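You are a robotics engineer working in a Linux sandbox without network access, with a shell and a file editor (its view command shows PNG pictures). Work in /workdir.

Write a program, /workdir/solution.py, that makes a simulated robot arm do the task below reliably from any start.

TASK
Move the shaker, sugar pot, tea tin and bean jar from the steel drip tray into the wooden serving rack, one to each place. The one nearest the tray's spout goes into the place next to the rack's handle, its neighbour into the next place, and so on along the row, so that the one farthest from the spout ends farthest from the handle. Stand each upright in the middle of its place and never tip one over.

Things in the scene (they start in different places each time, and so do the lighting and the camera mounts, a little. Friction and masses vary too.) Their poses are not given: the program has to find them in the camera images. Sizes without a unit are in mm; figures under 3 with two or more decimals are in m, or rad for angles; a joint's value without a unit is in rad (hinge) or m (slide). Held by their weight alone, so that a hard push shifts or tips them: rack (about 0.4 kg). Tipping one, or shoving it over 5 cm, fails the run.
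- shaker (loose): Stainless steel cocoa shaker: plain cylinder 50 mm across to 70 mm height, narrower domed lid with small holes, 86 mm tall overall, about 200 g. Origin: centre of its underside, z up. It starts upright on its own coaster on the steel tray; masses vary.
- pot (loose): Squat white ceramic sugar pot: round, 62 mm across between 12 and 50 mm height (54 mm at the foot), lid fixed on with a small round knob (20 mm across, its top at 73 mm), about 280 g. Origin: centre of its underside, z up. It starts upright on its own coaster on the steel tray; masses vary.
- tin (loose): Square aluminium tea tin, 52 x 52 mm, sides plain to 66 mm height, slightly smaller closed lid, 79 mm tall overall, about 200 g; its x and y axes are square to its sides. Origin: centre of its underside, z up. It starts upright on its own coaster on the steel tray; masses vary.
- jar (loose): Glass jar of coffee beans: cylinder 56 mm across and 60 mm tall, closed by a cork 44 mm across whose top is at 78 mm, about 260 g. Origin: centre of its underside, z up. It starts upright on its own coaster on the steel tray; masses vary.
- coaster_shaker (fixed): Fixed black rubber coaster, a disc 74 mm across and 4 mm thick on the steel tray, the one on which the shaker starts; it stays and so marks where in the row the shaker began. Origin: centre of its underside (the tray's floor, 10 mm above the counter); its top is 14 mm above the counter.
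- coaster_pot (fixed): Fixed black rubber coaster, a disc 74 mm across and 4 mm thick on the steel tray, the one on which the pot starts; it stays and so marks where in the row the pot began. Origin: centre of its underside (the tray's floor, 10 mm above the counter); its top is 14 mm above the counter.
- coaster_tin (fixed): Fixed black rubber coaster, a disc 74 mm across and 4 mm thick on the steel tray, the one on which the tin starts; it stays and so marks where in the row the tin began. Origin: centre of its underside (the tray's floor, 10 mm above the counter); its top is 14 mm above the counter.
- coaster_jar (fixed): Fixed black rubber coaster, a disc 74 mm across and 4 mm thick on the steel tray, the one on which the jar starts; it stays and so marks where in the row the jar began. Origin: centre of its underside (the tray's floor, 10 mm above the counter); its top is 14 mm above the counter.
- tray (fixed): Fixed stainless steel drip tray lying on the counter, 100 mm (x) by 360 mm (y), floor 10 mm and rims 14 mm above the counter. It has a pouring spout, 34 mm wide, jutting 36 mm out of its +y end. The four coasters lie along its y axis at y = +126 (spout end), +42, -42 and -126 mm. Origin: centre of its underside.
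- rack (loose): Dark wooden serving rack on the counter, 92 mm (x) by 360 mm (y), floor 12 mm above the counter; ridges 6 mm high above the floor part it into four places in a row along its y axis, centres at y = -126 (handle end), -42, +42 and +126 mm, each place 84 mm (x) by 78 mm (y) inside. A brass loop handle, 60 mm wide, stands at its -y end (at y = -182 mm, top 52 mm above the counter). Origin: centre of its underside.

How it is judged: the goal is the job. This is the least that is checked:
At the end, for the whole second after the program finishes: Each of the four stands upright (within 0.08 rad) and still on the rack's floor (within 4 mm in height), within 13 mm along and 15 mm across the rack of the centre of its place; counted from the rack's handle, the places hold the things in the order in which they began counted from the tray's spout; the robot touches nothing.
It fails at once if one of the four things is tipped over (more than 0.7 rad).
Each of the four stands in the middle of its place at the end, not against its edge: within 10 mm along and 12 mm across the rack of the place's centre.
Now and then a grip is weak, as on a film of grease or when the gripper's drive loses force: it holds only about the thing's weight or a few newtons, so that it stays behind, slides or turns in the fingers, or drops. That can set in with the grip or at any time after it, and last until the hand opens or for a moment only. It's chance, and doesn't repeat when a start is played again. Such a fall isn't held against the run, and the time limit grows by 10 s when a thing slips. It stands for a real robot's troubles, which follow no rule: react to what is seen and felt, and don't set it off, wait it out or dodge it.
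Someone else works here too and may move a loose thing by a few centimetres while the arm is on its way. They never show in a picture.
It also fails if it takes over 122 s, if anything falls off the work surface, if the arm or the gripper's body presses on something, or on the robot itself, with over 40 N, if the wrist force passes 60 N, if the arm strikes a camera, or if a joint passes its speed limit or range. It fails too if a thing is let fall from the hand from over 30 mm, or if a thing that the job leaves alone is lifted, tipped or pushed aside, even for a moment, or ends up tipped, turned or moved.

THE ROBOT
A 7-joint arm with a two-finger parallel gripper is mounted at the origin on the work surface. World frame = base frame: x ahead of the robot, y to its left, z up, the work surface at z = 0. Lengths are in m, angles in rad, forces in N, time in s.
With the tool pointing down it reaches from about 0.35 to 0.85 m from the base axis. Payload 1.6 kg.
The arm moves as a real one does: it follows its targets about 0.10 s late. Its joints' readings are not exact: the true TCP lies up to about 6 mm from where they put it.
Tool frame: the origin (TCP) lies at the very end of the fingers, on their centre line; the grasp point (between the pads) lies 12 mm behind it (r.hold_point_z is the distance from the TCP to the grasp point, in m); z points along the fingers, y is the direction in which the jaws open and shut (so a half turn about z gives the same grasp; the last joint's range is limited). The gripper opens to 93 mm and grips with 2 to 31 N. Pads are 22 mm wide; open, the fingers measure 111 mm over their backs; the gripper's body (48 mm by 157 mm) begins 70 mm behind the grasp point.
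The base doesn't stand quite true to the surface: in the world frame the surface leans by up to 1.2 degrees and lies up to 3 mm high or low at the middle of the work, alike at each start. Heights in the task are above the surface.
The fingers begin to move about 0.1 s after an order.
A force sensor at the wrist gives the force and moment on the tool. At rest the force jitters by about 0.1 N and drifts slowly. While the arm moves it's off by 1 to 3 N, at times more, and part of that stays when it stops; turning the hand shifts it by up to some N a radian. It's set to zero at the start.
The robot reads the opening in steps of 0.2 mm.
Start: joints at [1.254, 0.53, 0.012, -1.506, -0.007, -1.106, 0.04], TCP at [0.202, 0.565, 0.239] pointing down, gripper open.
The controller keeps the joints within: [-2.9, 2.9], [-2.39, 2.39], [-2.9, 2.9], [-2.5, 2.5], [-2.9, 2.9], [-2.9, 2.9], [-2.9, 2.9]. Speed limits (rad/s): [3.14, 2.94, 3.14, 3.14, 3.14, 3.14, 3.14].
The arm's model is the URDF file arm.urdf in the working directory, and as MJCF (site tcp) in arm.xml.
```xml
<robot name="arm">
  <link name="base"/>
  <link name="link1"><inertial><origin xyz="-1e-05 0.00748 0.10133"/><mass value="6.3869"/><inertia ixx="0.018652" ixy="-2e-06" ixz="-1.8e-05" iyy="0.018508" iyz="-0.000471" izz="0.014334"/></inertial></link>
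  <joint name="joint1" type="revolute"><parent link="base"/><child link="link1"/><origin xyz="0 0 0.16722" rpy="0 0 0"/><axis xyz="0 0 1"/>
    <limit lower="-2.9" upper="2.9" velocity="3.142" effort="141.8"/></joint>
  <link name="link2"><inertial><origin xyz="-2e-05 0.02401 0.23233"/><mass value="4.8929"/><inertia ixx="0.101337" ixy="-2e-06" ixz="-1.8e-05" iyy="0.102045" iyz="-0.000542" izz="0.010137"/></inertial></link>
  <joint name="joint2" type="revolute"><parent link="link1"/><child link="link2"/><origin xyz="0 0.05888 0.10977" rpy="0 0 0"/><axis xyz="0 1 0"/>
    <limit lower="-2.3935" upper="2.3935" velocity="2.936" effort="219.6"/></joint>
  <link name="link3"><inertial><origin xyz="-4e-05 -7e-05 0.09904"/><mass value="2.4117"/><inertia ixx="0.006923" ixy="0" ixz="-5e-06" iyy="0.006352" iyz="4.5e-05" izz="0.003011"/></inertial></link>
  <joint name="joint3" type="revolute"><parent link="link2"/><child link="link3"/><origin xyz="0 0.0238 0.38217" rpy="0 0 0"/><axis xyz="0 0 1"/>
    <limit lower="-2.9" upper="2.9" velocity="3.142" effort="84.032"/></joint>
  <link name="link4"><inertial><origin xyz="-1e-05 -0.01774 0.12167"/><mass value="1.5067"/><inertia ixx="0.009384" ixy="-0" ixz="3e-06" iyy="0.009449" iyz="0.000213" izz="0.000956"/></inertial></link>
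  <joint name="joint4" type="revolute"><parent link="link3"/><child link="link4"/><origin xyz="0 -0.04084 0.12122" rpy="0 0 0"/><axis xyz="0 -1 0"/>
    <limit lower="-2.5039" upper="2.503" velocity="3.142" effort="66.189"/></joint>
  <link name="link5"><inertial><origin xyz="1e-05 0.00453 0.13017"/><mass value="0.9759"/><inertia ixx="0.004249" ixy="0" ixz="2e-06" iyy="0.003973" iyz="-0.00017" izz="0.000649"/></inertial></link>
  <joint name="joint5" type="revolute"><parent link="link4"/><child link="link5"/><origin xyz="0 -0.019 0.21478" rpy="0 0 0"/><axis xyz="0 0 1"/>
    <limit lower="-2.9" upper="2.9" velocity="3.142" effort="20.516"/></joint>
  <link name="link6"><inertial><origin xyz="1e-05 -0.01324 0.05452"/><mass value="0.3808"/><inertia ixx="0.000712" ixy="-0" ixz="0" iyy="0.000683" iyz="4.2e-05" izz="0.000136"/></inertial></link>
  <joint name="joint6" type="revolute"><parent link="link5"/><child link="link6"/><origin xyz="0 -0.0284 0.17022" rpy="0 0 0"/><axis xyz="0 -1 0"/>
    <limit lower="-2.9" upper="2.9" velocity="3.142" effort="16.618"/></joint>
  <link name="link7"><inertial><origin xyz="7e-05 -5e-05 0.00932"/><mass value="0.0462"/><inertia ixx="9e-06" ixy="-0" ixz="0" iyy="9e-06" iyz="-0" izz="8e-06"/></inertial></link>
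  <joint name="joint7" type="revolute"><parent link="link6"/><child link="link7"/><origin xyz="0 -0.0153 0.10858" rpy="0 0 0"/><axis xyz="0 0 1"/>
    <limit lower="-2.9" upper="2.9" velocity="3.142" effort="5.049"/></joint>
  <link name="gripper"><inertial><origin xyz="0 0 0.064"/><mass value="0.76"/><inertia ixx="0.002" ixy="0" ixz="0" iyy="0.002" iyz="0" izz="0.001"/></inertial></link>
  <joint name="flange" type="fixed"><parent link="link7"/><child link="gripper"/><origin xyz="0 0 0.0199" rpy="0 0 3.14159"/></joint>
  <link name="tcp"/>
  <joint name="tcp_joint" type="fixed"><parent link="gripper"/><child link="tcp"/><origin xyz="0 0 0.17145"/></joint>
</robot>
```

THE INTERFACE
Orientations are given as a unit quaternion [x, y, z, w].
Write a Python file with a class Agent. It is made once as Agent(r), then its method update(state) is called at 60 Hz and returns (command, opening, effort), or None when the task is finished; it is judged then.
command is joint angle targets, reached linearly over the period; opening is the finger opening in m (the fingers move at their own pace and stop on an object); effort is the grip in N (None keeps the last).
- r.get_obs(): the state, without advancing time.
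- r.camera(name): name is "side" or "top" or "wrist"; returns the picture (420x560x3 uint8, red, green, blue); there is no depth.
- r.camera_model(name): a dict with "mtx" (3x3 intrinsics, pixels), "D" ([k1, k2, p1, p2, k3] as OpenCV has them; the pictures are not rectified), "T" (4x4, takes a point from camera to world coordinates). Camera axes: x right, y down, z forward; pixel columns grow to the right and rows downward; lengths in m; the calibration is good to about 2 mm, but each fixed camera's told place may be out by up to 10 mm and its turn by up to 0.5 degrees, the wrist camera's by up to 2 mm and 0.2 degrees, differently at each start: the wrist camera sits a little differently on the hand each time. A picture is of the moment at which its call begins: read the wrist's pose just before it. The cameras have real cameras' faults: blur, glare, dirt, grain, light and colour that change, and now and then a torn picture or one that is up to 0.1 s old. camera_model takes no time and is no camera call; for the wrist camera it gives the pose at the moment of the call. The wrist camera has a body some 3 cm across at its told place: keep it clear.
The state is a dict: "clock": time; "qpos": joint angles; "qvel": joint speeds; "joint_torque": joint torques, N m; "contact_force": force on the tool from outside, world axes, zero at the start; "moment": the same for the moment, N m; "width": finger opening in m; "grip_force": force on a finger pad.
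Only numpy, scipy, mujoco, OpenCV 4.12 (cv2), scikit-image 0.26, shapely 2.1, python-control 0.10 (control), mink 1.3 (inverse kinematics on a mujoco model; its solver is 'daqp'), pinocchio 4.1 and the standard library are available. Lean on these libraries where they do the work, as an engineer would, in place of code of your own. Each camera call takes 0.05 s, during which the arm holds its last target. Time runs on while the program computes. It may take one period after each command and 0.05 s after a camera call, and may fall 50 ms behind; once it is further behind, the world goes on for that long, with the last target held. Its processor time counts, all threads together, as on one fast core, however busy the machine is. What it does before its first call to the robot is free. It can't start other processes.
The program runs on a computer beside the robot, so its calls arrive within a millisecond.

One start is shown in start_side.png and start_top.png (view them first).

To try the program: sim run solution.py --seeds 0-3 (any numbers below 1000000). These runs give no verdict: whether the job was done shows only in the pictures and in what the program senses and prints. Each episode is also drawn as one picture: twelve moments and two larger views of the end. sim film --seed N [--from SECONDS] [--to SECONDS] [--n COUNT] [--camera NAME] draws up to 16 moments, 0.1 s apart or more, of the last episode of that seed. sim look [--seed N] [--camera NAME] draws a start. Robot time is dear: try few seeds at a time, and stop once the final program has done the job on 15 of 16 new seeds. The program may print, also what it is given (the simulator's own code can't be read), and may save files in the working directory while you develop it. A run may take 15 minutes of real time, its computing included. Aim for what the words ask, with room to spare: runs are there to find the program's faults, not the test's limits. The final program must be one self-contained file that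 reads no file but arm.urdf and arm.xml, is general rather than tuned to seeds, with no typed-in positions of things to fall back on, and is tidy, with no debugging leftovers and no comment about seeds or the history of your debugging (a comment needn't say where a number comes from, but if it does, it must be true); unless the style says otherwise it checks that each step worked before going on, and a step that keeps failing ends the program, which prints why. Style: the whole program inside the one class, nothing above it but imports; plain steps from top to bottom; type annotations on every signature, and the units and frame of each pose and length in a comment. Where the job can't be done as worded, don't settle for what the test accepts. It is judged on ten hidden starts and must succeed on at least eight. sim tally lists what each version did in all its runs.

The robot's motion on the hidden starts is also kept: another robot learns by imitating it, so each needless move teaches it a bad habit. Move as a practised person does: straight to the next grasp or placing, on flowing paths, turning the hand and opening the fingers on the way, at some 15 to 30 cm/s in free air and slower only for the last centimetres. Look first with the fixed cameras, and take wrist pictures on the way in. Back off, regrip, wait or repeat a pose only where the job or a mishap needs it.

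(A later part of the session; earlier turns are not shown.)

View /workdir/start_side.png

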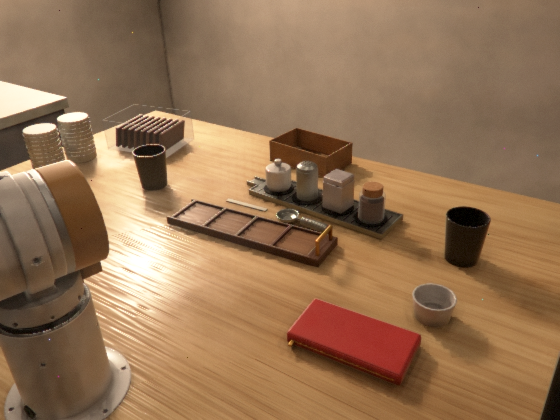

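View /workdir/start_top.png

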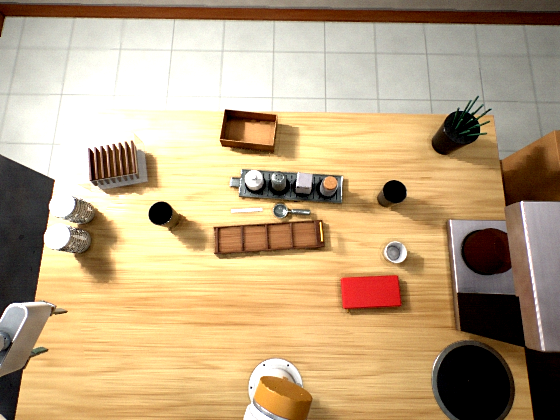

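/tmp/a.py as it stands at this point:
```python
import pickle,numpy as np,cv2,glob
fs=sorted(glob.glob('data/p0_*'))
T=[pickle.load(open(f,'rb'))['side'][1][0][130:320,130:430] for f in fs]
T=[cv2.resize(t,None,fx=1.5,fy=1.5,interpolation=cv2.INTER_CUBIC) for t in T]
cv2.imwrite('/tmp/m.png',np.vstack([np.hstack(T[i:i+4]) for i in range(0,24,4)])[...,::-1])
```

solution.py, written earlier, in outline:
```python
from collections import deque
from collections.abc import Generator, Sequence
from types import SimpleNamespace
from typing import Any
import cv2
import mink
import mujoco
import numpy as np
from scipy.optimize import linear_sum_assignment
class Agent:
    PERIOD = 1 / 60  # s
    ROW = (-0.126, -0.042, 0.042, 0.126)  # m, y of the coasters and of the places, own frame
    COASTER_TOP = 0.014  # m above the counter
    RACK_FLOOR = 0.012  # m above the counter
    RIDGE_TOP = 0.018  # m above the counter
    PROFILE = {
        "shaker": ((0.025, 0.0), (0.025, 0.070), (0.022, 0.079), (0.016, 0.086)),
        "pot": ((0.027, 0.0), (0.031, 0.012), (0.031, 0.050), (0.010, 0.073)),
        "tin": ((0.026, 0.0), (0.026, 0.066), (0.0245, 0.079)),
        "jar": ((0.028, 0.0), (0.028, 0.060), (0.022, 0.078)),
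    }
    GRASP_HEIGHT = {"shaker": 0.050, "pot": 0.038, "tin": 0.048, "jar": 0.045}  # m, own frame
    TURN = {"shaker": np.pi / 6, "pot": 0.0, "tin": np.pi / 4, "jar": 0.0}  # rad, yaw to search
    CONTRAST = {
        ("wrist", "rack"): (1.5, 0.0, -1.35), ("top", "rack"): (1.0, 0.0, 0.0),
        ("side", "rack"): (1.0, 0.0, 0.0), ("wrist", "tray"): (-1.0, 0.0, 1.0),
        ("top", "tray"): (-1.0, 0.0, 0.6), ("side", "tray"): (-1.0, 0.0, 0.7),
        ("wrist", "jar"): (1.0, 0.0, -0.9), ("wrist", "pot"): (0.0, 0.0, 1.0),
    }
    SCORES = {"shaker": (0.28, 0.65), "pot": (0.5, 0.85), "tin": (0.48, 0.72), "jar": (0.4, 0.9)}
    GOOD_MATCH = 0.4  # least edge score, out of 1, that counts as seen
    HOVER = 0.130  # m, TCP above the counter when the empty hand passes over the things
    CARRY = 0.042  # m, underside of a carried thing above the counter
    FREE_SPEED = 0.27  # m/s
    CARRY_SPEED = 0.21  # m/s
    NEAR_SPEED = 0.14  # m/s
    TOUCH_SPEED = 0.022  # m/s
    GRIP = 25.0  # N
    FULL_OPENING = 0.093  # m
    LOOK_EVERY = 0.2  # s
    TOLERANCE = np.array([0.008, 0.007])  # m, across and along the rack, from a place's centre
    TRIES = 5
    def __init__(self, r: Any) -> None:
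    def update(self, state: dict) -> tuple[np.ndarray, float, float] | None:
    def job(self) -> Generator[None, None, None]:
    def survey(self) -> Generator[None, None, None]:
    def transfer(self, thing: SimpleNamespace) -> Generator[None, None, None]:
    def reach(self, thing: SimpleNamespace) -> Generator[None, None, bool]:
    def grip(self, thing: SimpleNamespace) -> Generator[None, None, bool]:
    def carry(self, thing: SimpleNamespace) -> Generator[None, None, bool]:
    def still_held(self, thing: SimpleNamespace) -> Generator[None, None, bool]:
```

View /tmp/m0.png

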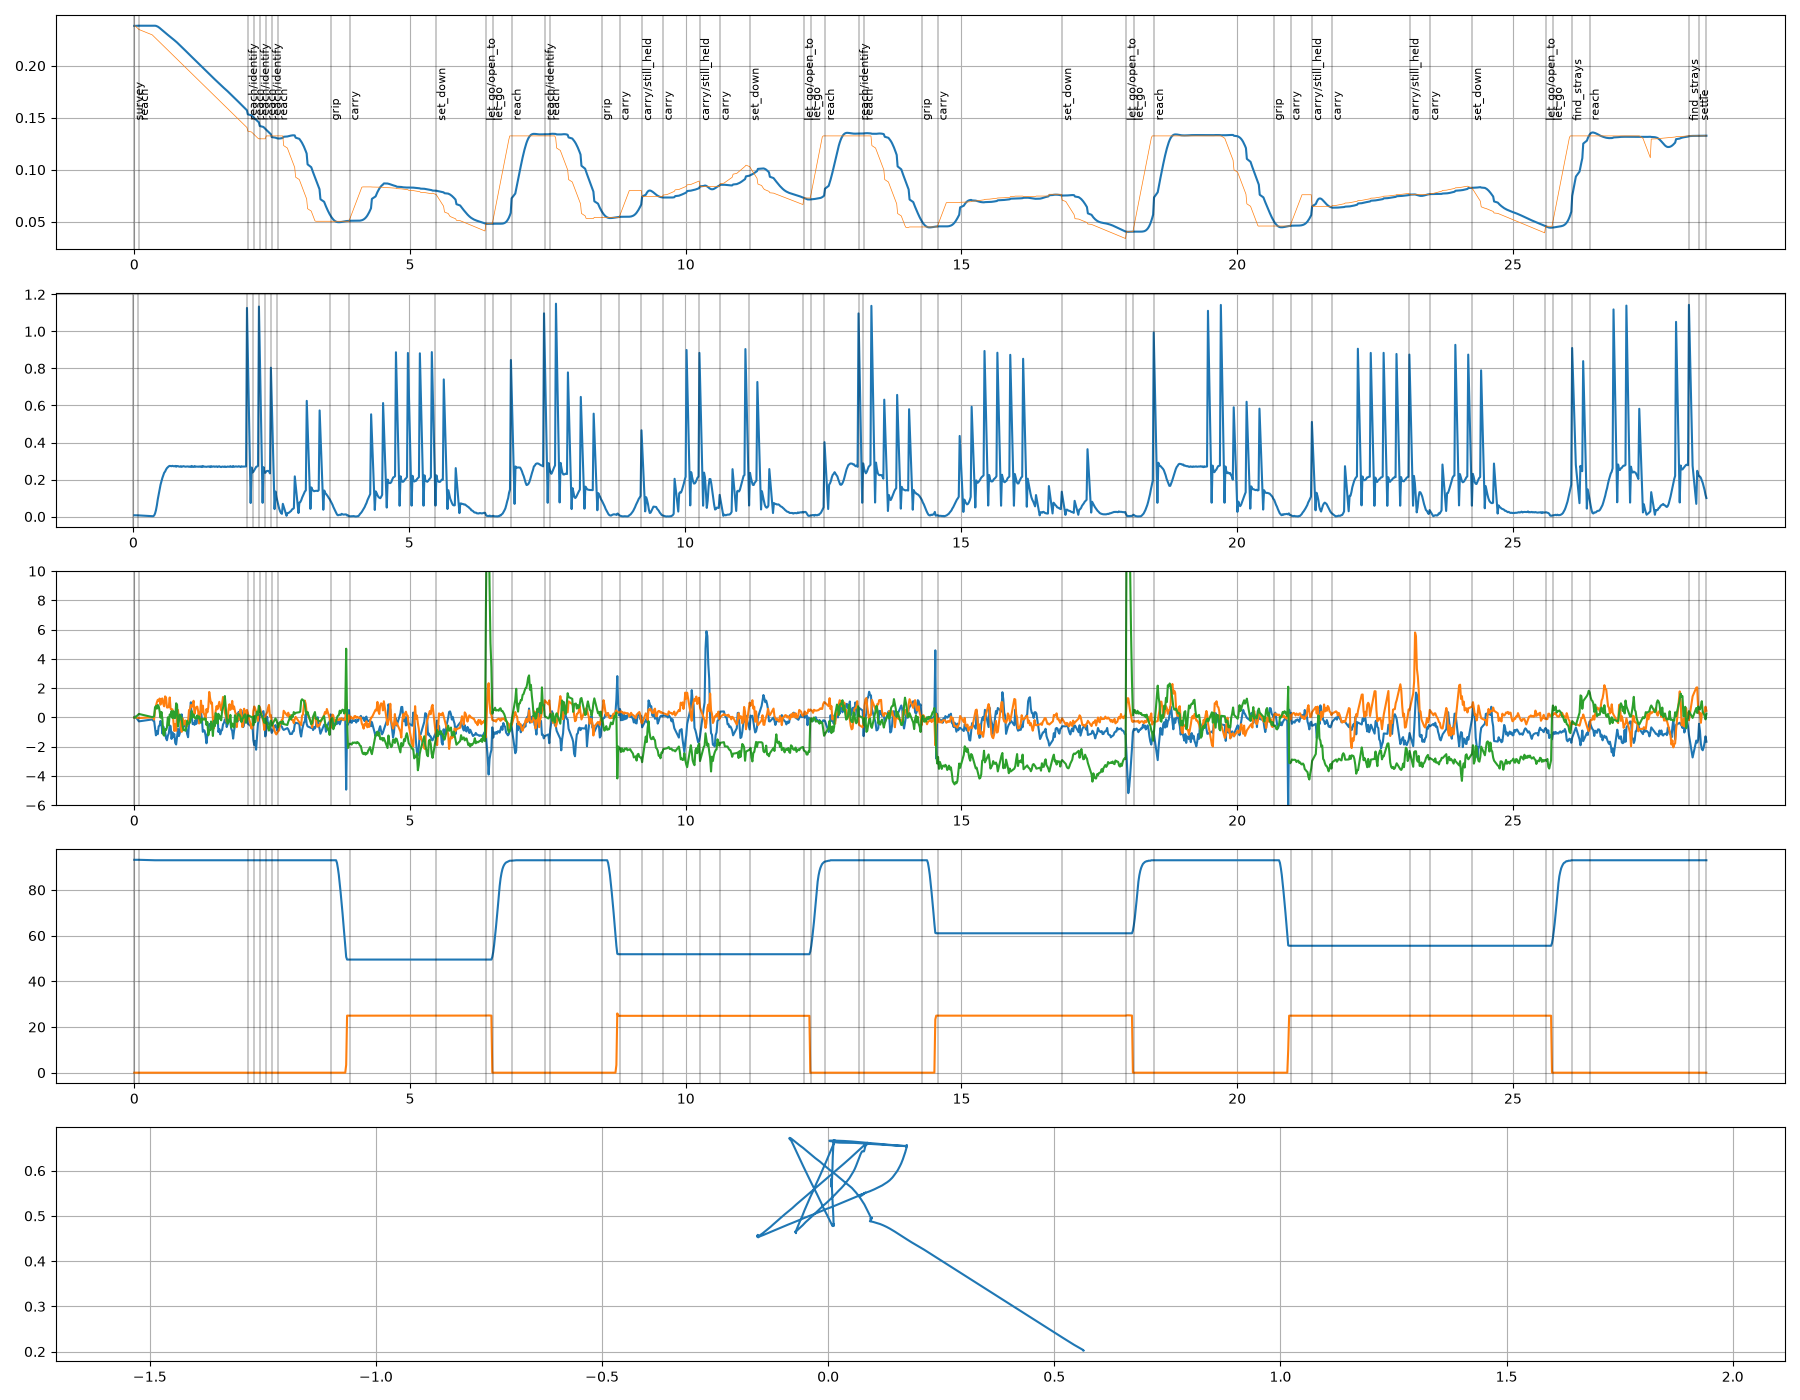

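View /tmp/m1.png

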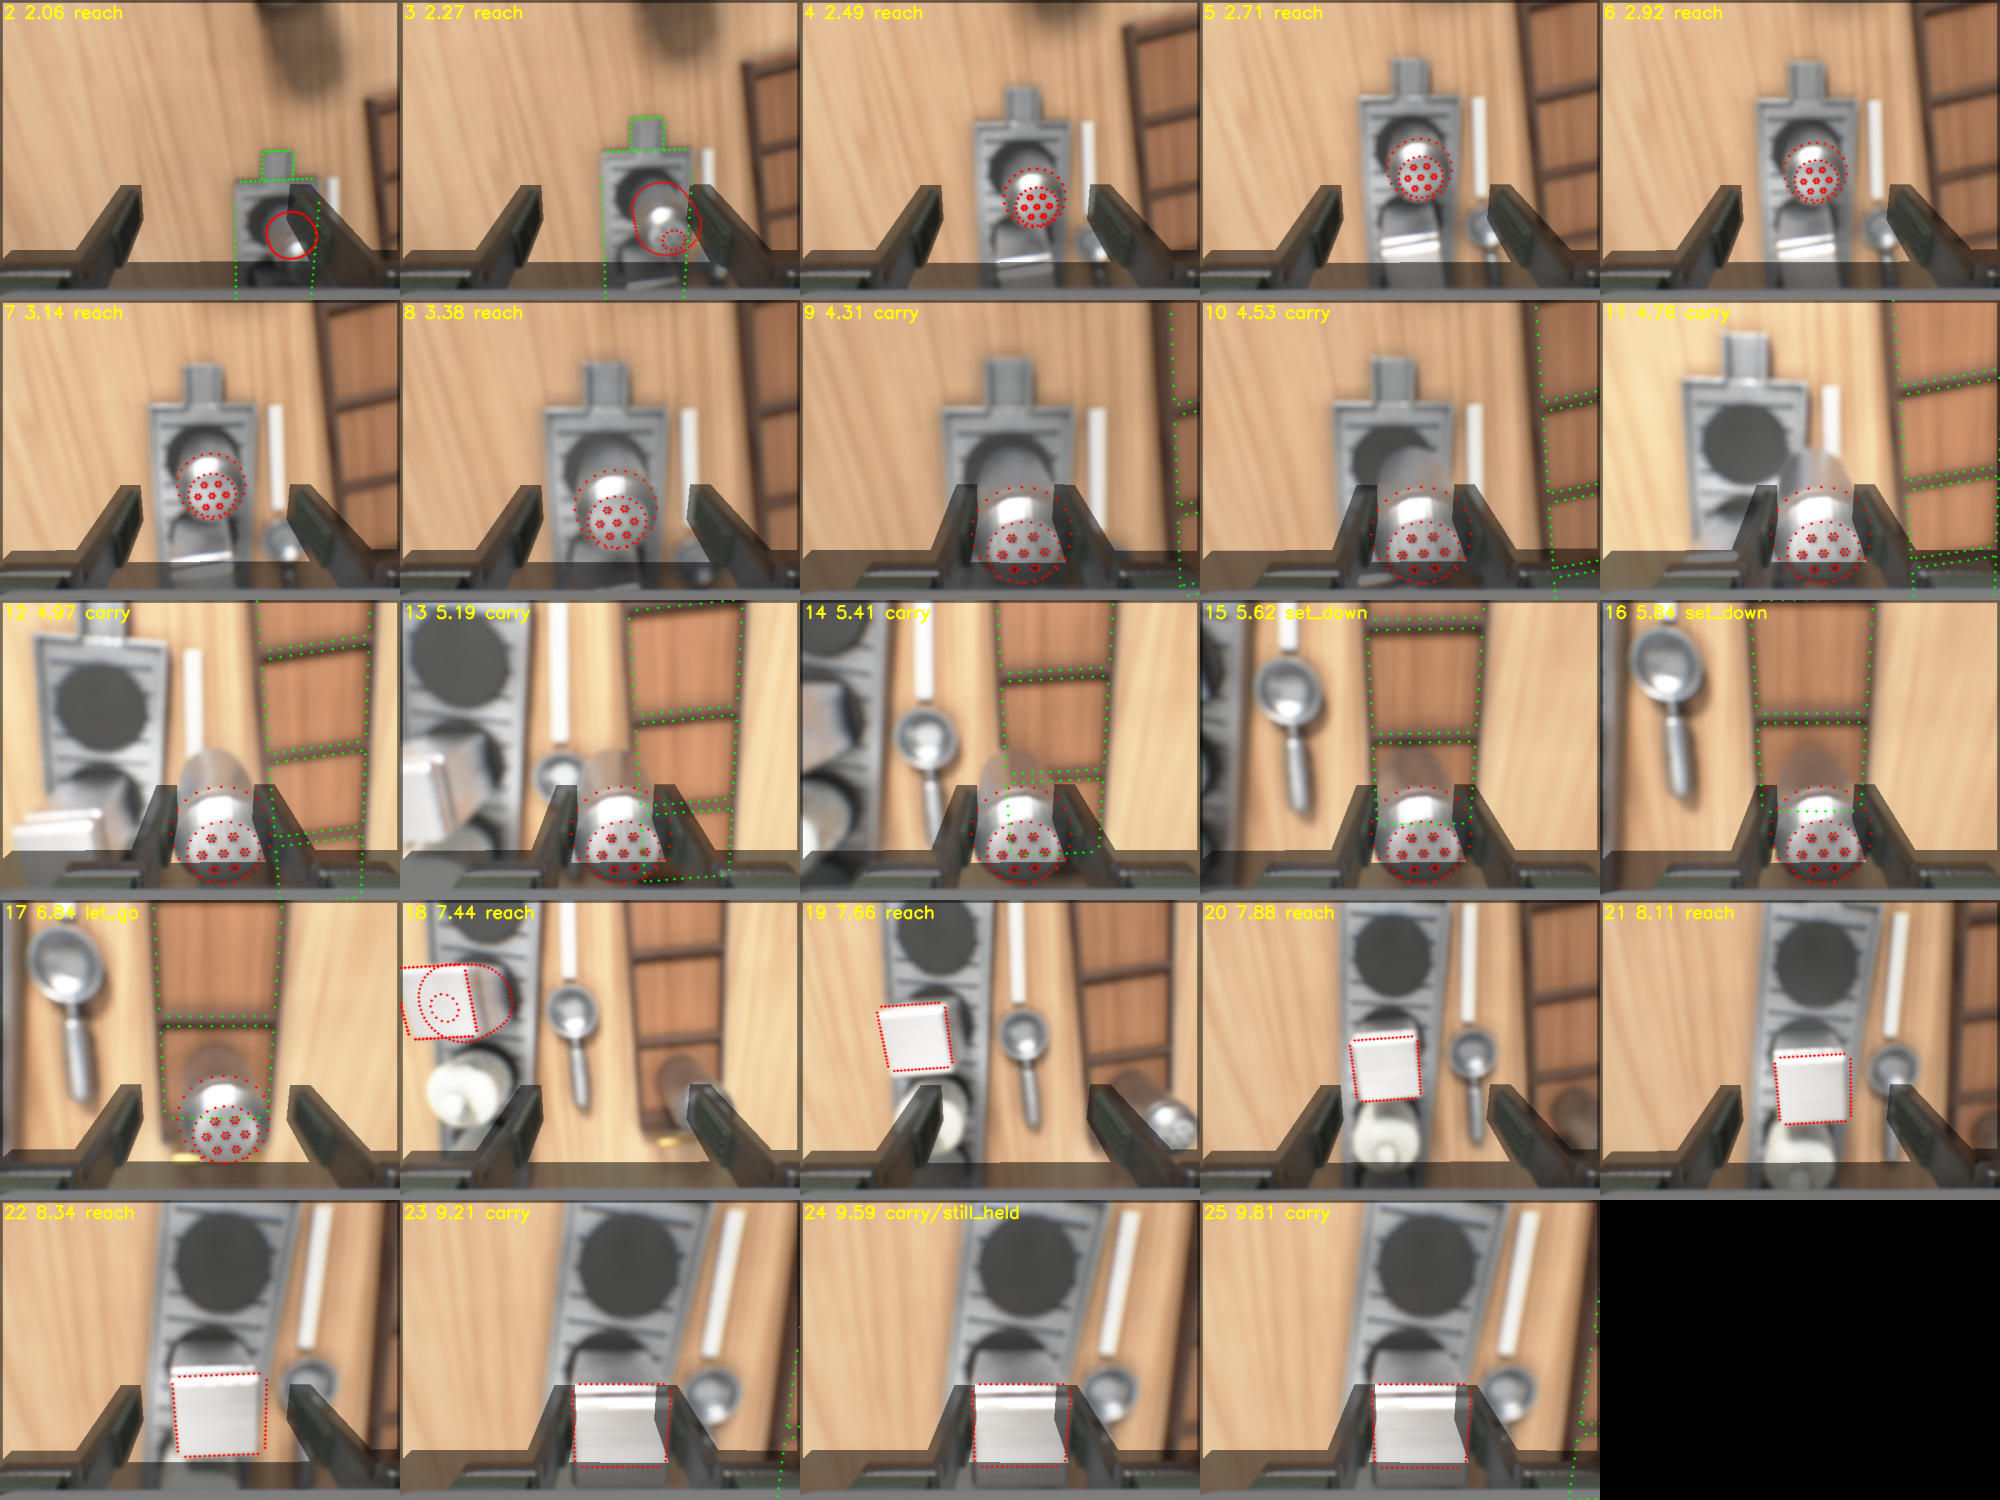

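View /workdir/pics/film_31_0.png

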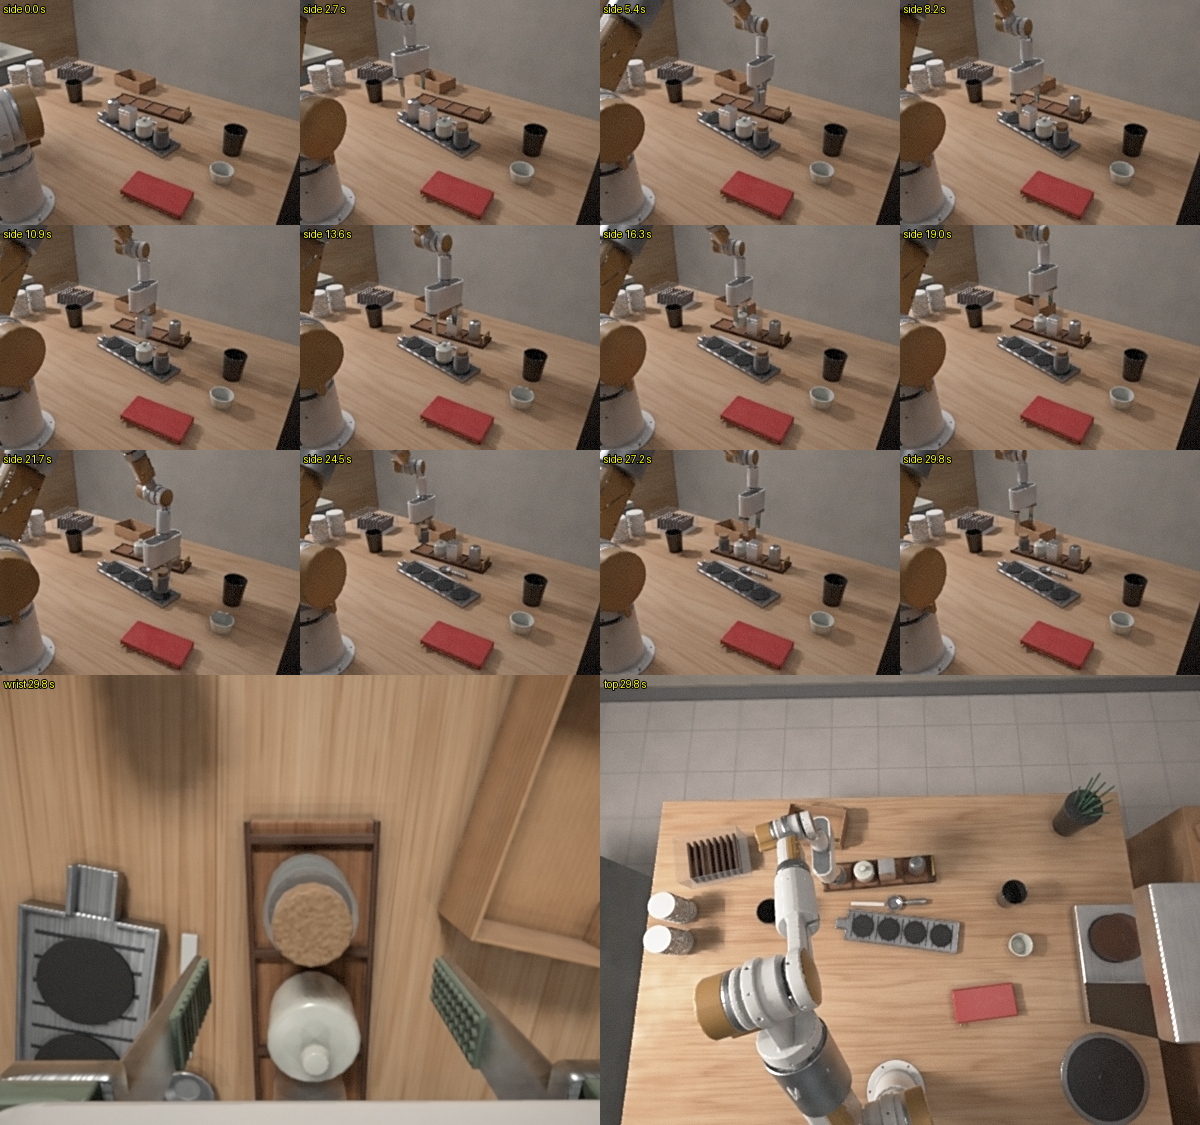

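```bash
cd /workdir; cat > /tmp/a.py <<'E'
import sys;sys.path.insert(0,'/workdir')
from solution import *
import pickle,glob
np.set_printoptions(precision=2,suppress=True,linewidth=200)
D=pickle.load(open('data/r_54370.pkl','rb'));A=Agent(None)
def pic(i,D=D):
    c,l,im,st,*_=D['P'][i];A.sense(st);return A.develop(c,l,im)
for kind,a,b,h,z in(('shaker',9,17,.086,-.0385),('tin',23,33,.077,-.0365),('pot',39,50,.06,-.0265),('jar',56,70,.078,-.0335)):
    g=np.stack(np.meshgrid(np.arange(-.012,.038,.001),np.arange(-.014,.0141,.001),[h+z]),-1).reshape(-1,3)
    S=np.arange(-.004,.04,.001)
    def samp(p,s):
        P=A.place_points(p.hand,g)[None]-s[:,None,None]*np.array([0,0,1])
        v=cv2.remap(p.dy,A.project(p,P),None,cv2.INTER_LINEAR).reshape(len(s),-1);v=v/np.sqrt(v*v+.02**2)
        v-=v.mean(1,keepdims=True);return v/np.linalg.norm(v,axis=1,keepdims=True)
    ref=samp(pic(a),np.zeros(1))[0]
    for i in range(a+1,b):
        n=samp(pic(i),S)@ref;print(kind,i,round(S[n.argmax()]*1000),n.max().round(2),n[12:].max().round(2))
T=[]
for i in(19,20,21,22,76,74):
    p=pic(i);f=[f for f in D['F'] if f[0]==i and f[1]=='tin'][0][3];f=f.copy();f[2]=.016 if i<70 else .012
    X,Y=np.meshgrid(np.arange(-40,40,.2)/1000,-np.arange(-40,40,.2)/1000)
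    im=cv2.remap(np.exp(p.log)-15,A.project(p,A.place_points(f,np.stack([X,Y,X*0+.079],-1))),None,cv2.INTER_CUBIC).clip(0,255).astype('u1')
    cv2.rectangle(im,(78,78),(322,322),(255,0,0),1);T.append(im)
cv2.imwrite('/tmp/m.png',np.vstack([np.hstack(T[:3]),np.hstack(T[3:])])[...,::-1])
E
python /tmp/a.py; sim film --seed 0 --from 7.9 --to 9.0 --n 4 --camera wrist
```

View /tmp/m.png

```text
shaker 10 0 0.93 0.23
shaker 11 0 0.89 0.18
shaker 12 0 0.86 0.15
shaker 13 0 0.85 0.19
shaker 14 0 0.85 0.18
shaker 15 0 0.82 0.18
shaker 16 0 0.83 0.15
tin 24 0 0.99 0.32
tin 25 0 0.99 0.34
tin 26 0 0.97 0.33
tin 27 0 0.95 0.32
tin 28 0 0.94 0.31
tin 29 0 0.95 0.29
tin 30 0 0.94 0.33
tin 31 0 0.94 0.33
tin 32 0 0.94 0.32
pot 40 0 0.97 0.32
pot 41 0 0.98 0.42
pot 42 0 0.93 0.31
pot 43 0 0.89 0.39
pot 44 0 0.95 0.41
pot 45 0 0.95 0.4
pot 46 0 0.95 0.41
pot 47 0 0.94 0.4
pot 48 0 0.94 0.4
pot 49 0 0.94 0.4
jar 57 0 0.99 0.09
jar 58 0 0.99 0.08
jar 59 0 0.96 0.08
jar 60 0 0.96 0.11
jar 61 0 0.96 0.13
jar 62 0 0.96 0.18
jar 63 0 0.94 0.22
jar 64 0 0.94 0.22
jar 65 0 0.94 0.23
jar 66 0 0.93 0.2
jar 67 0 0.94 0.19
jar 68 0 0.94 0.15
jar 69 0 0.95 0.14
picture: /workdir/pics/part_0_0.png
```

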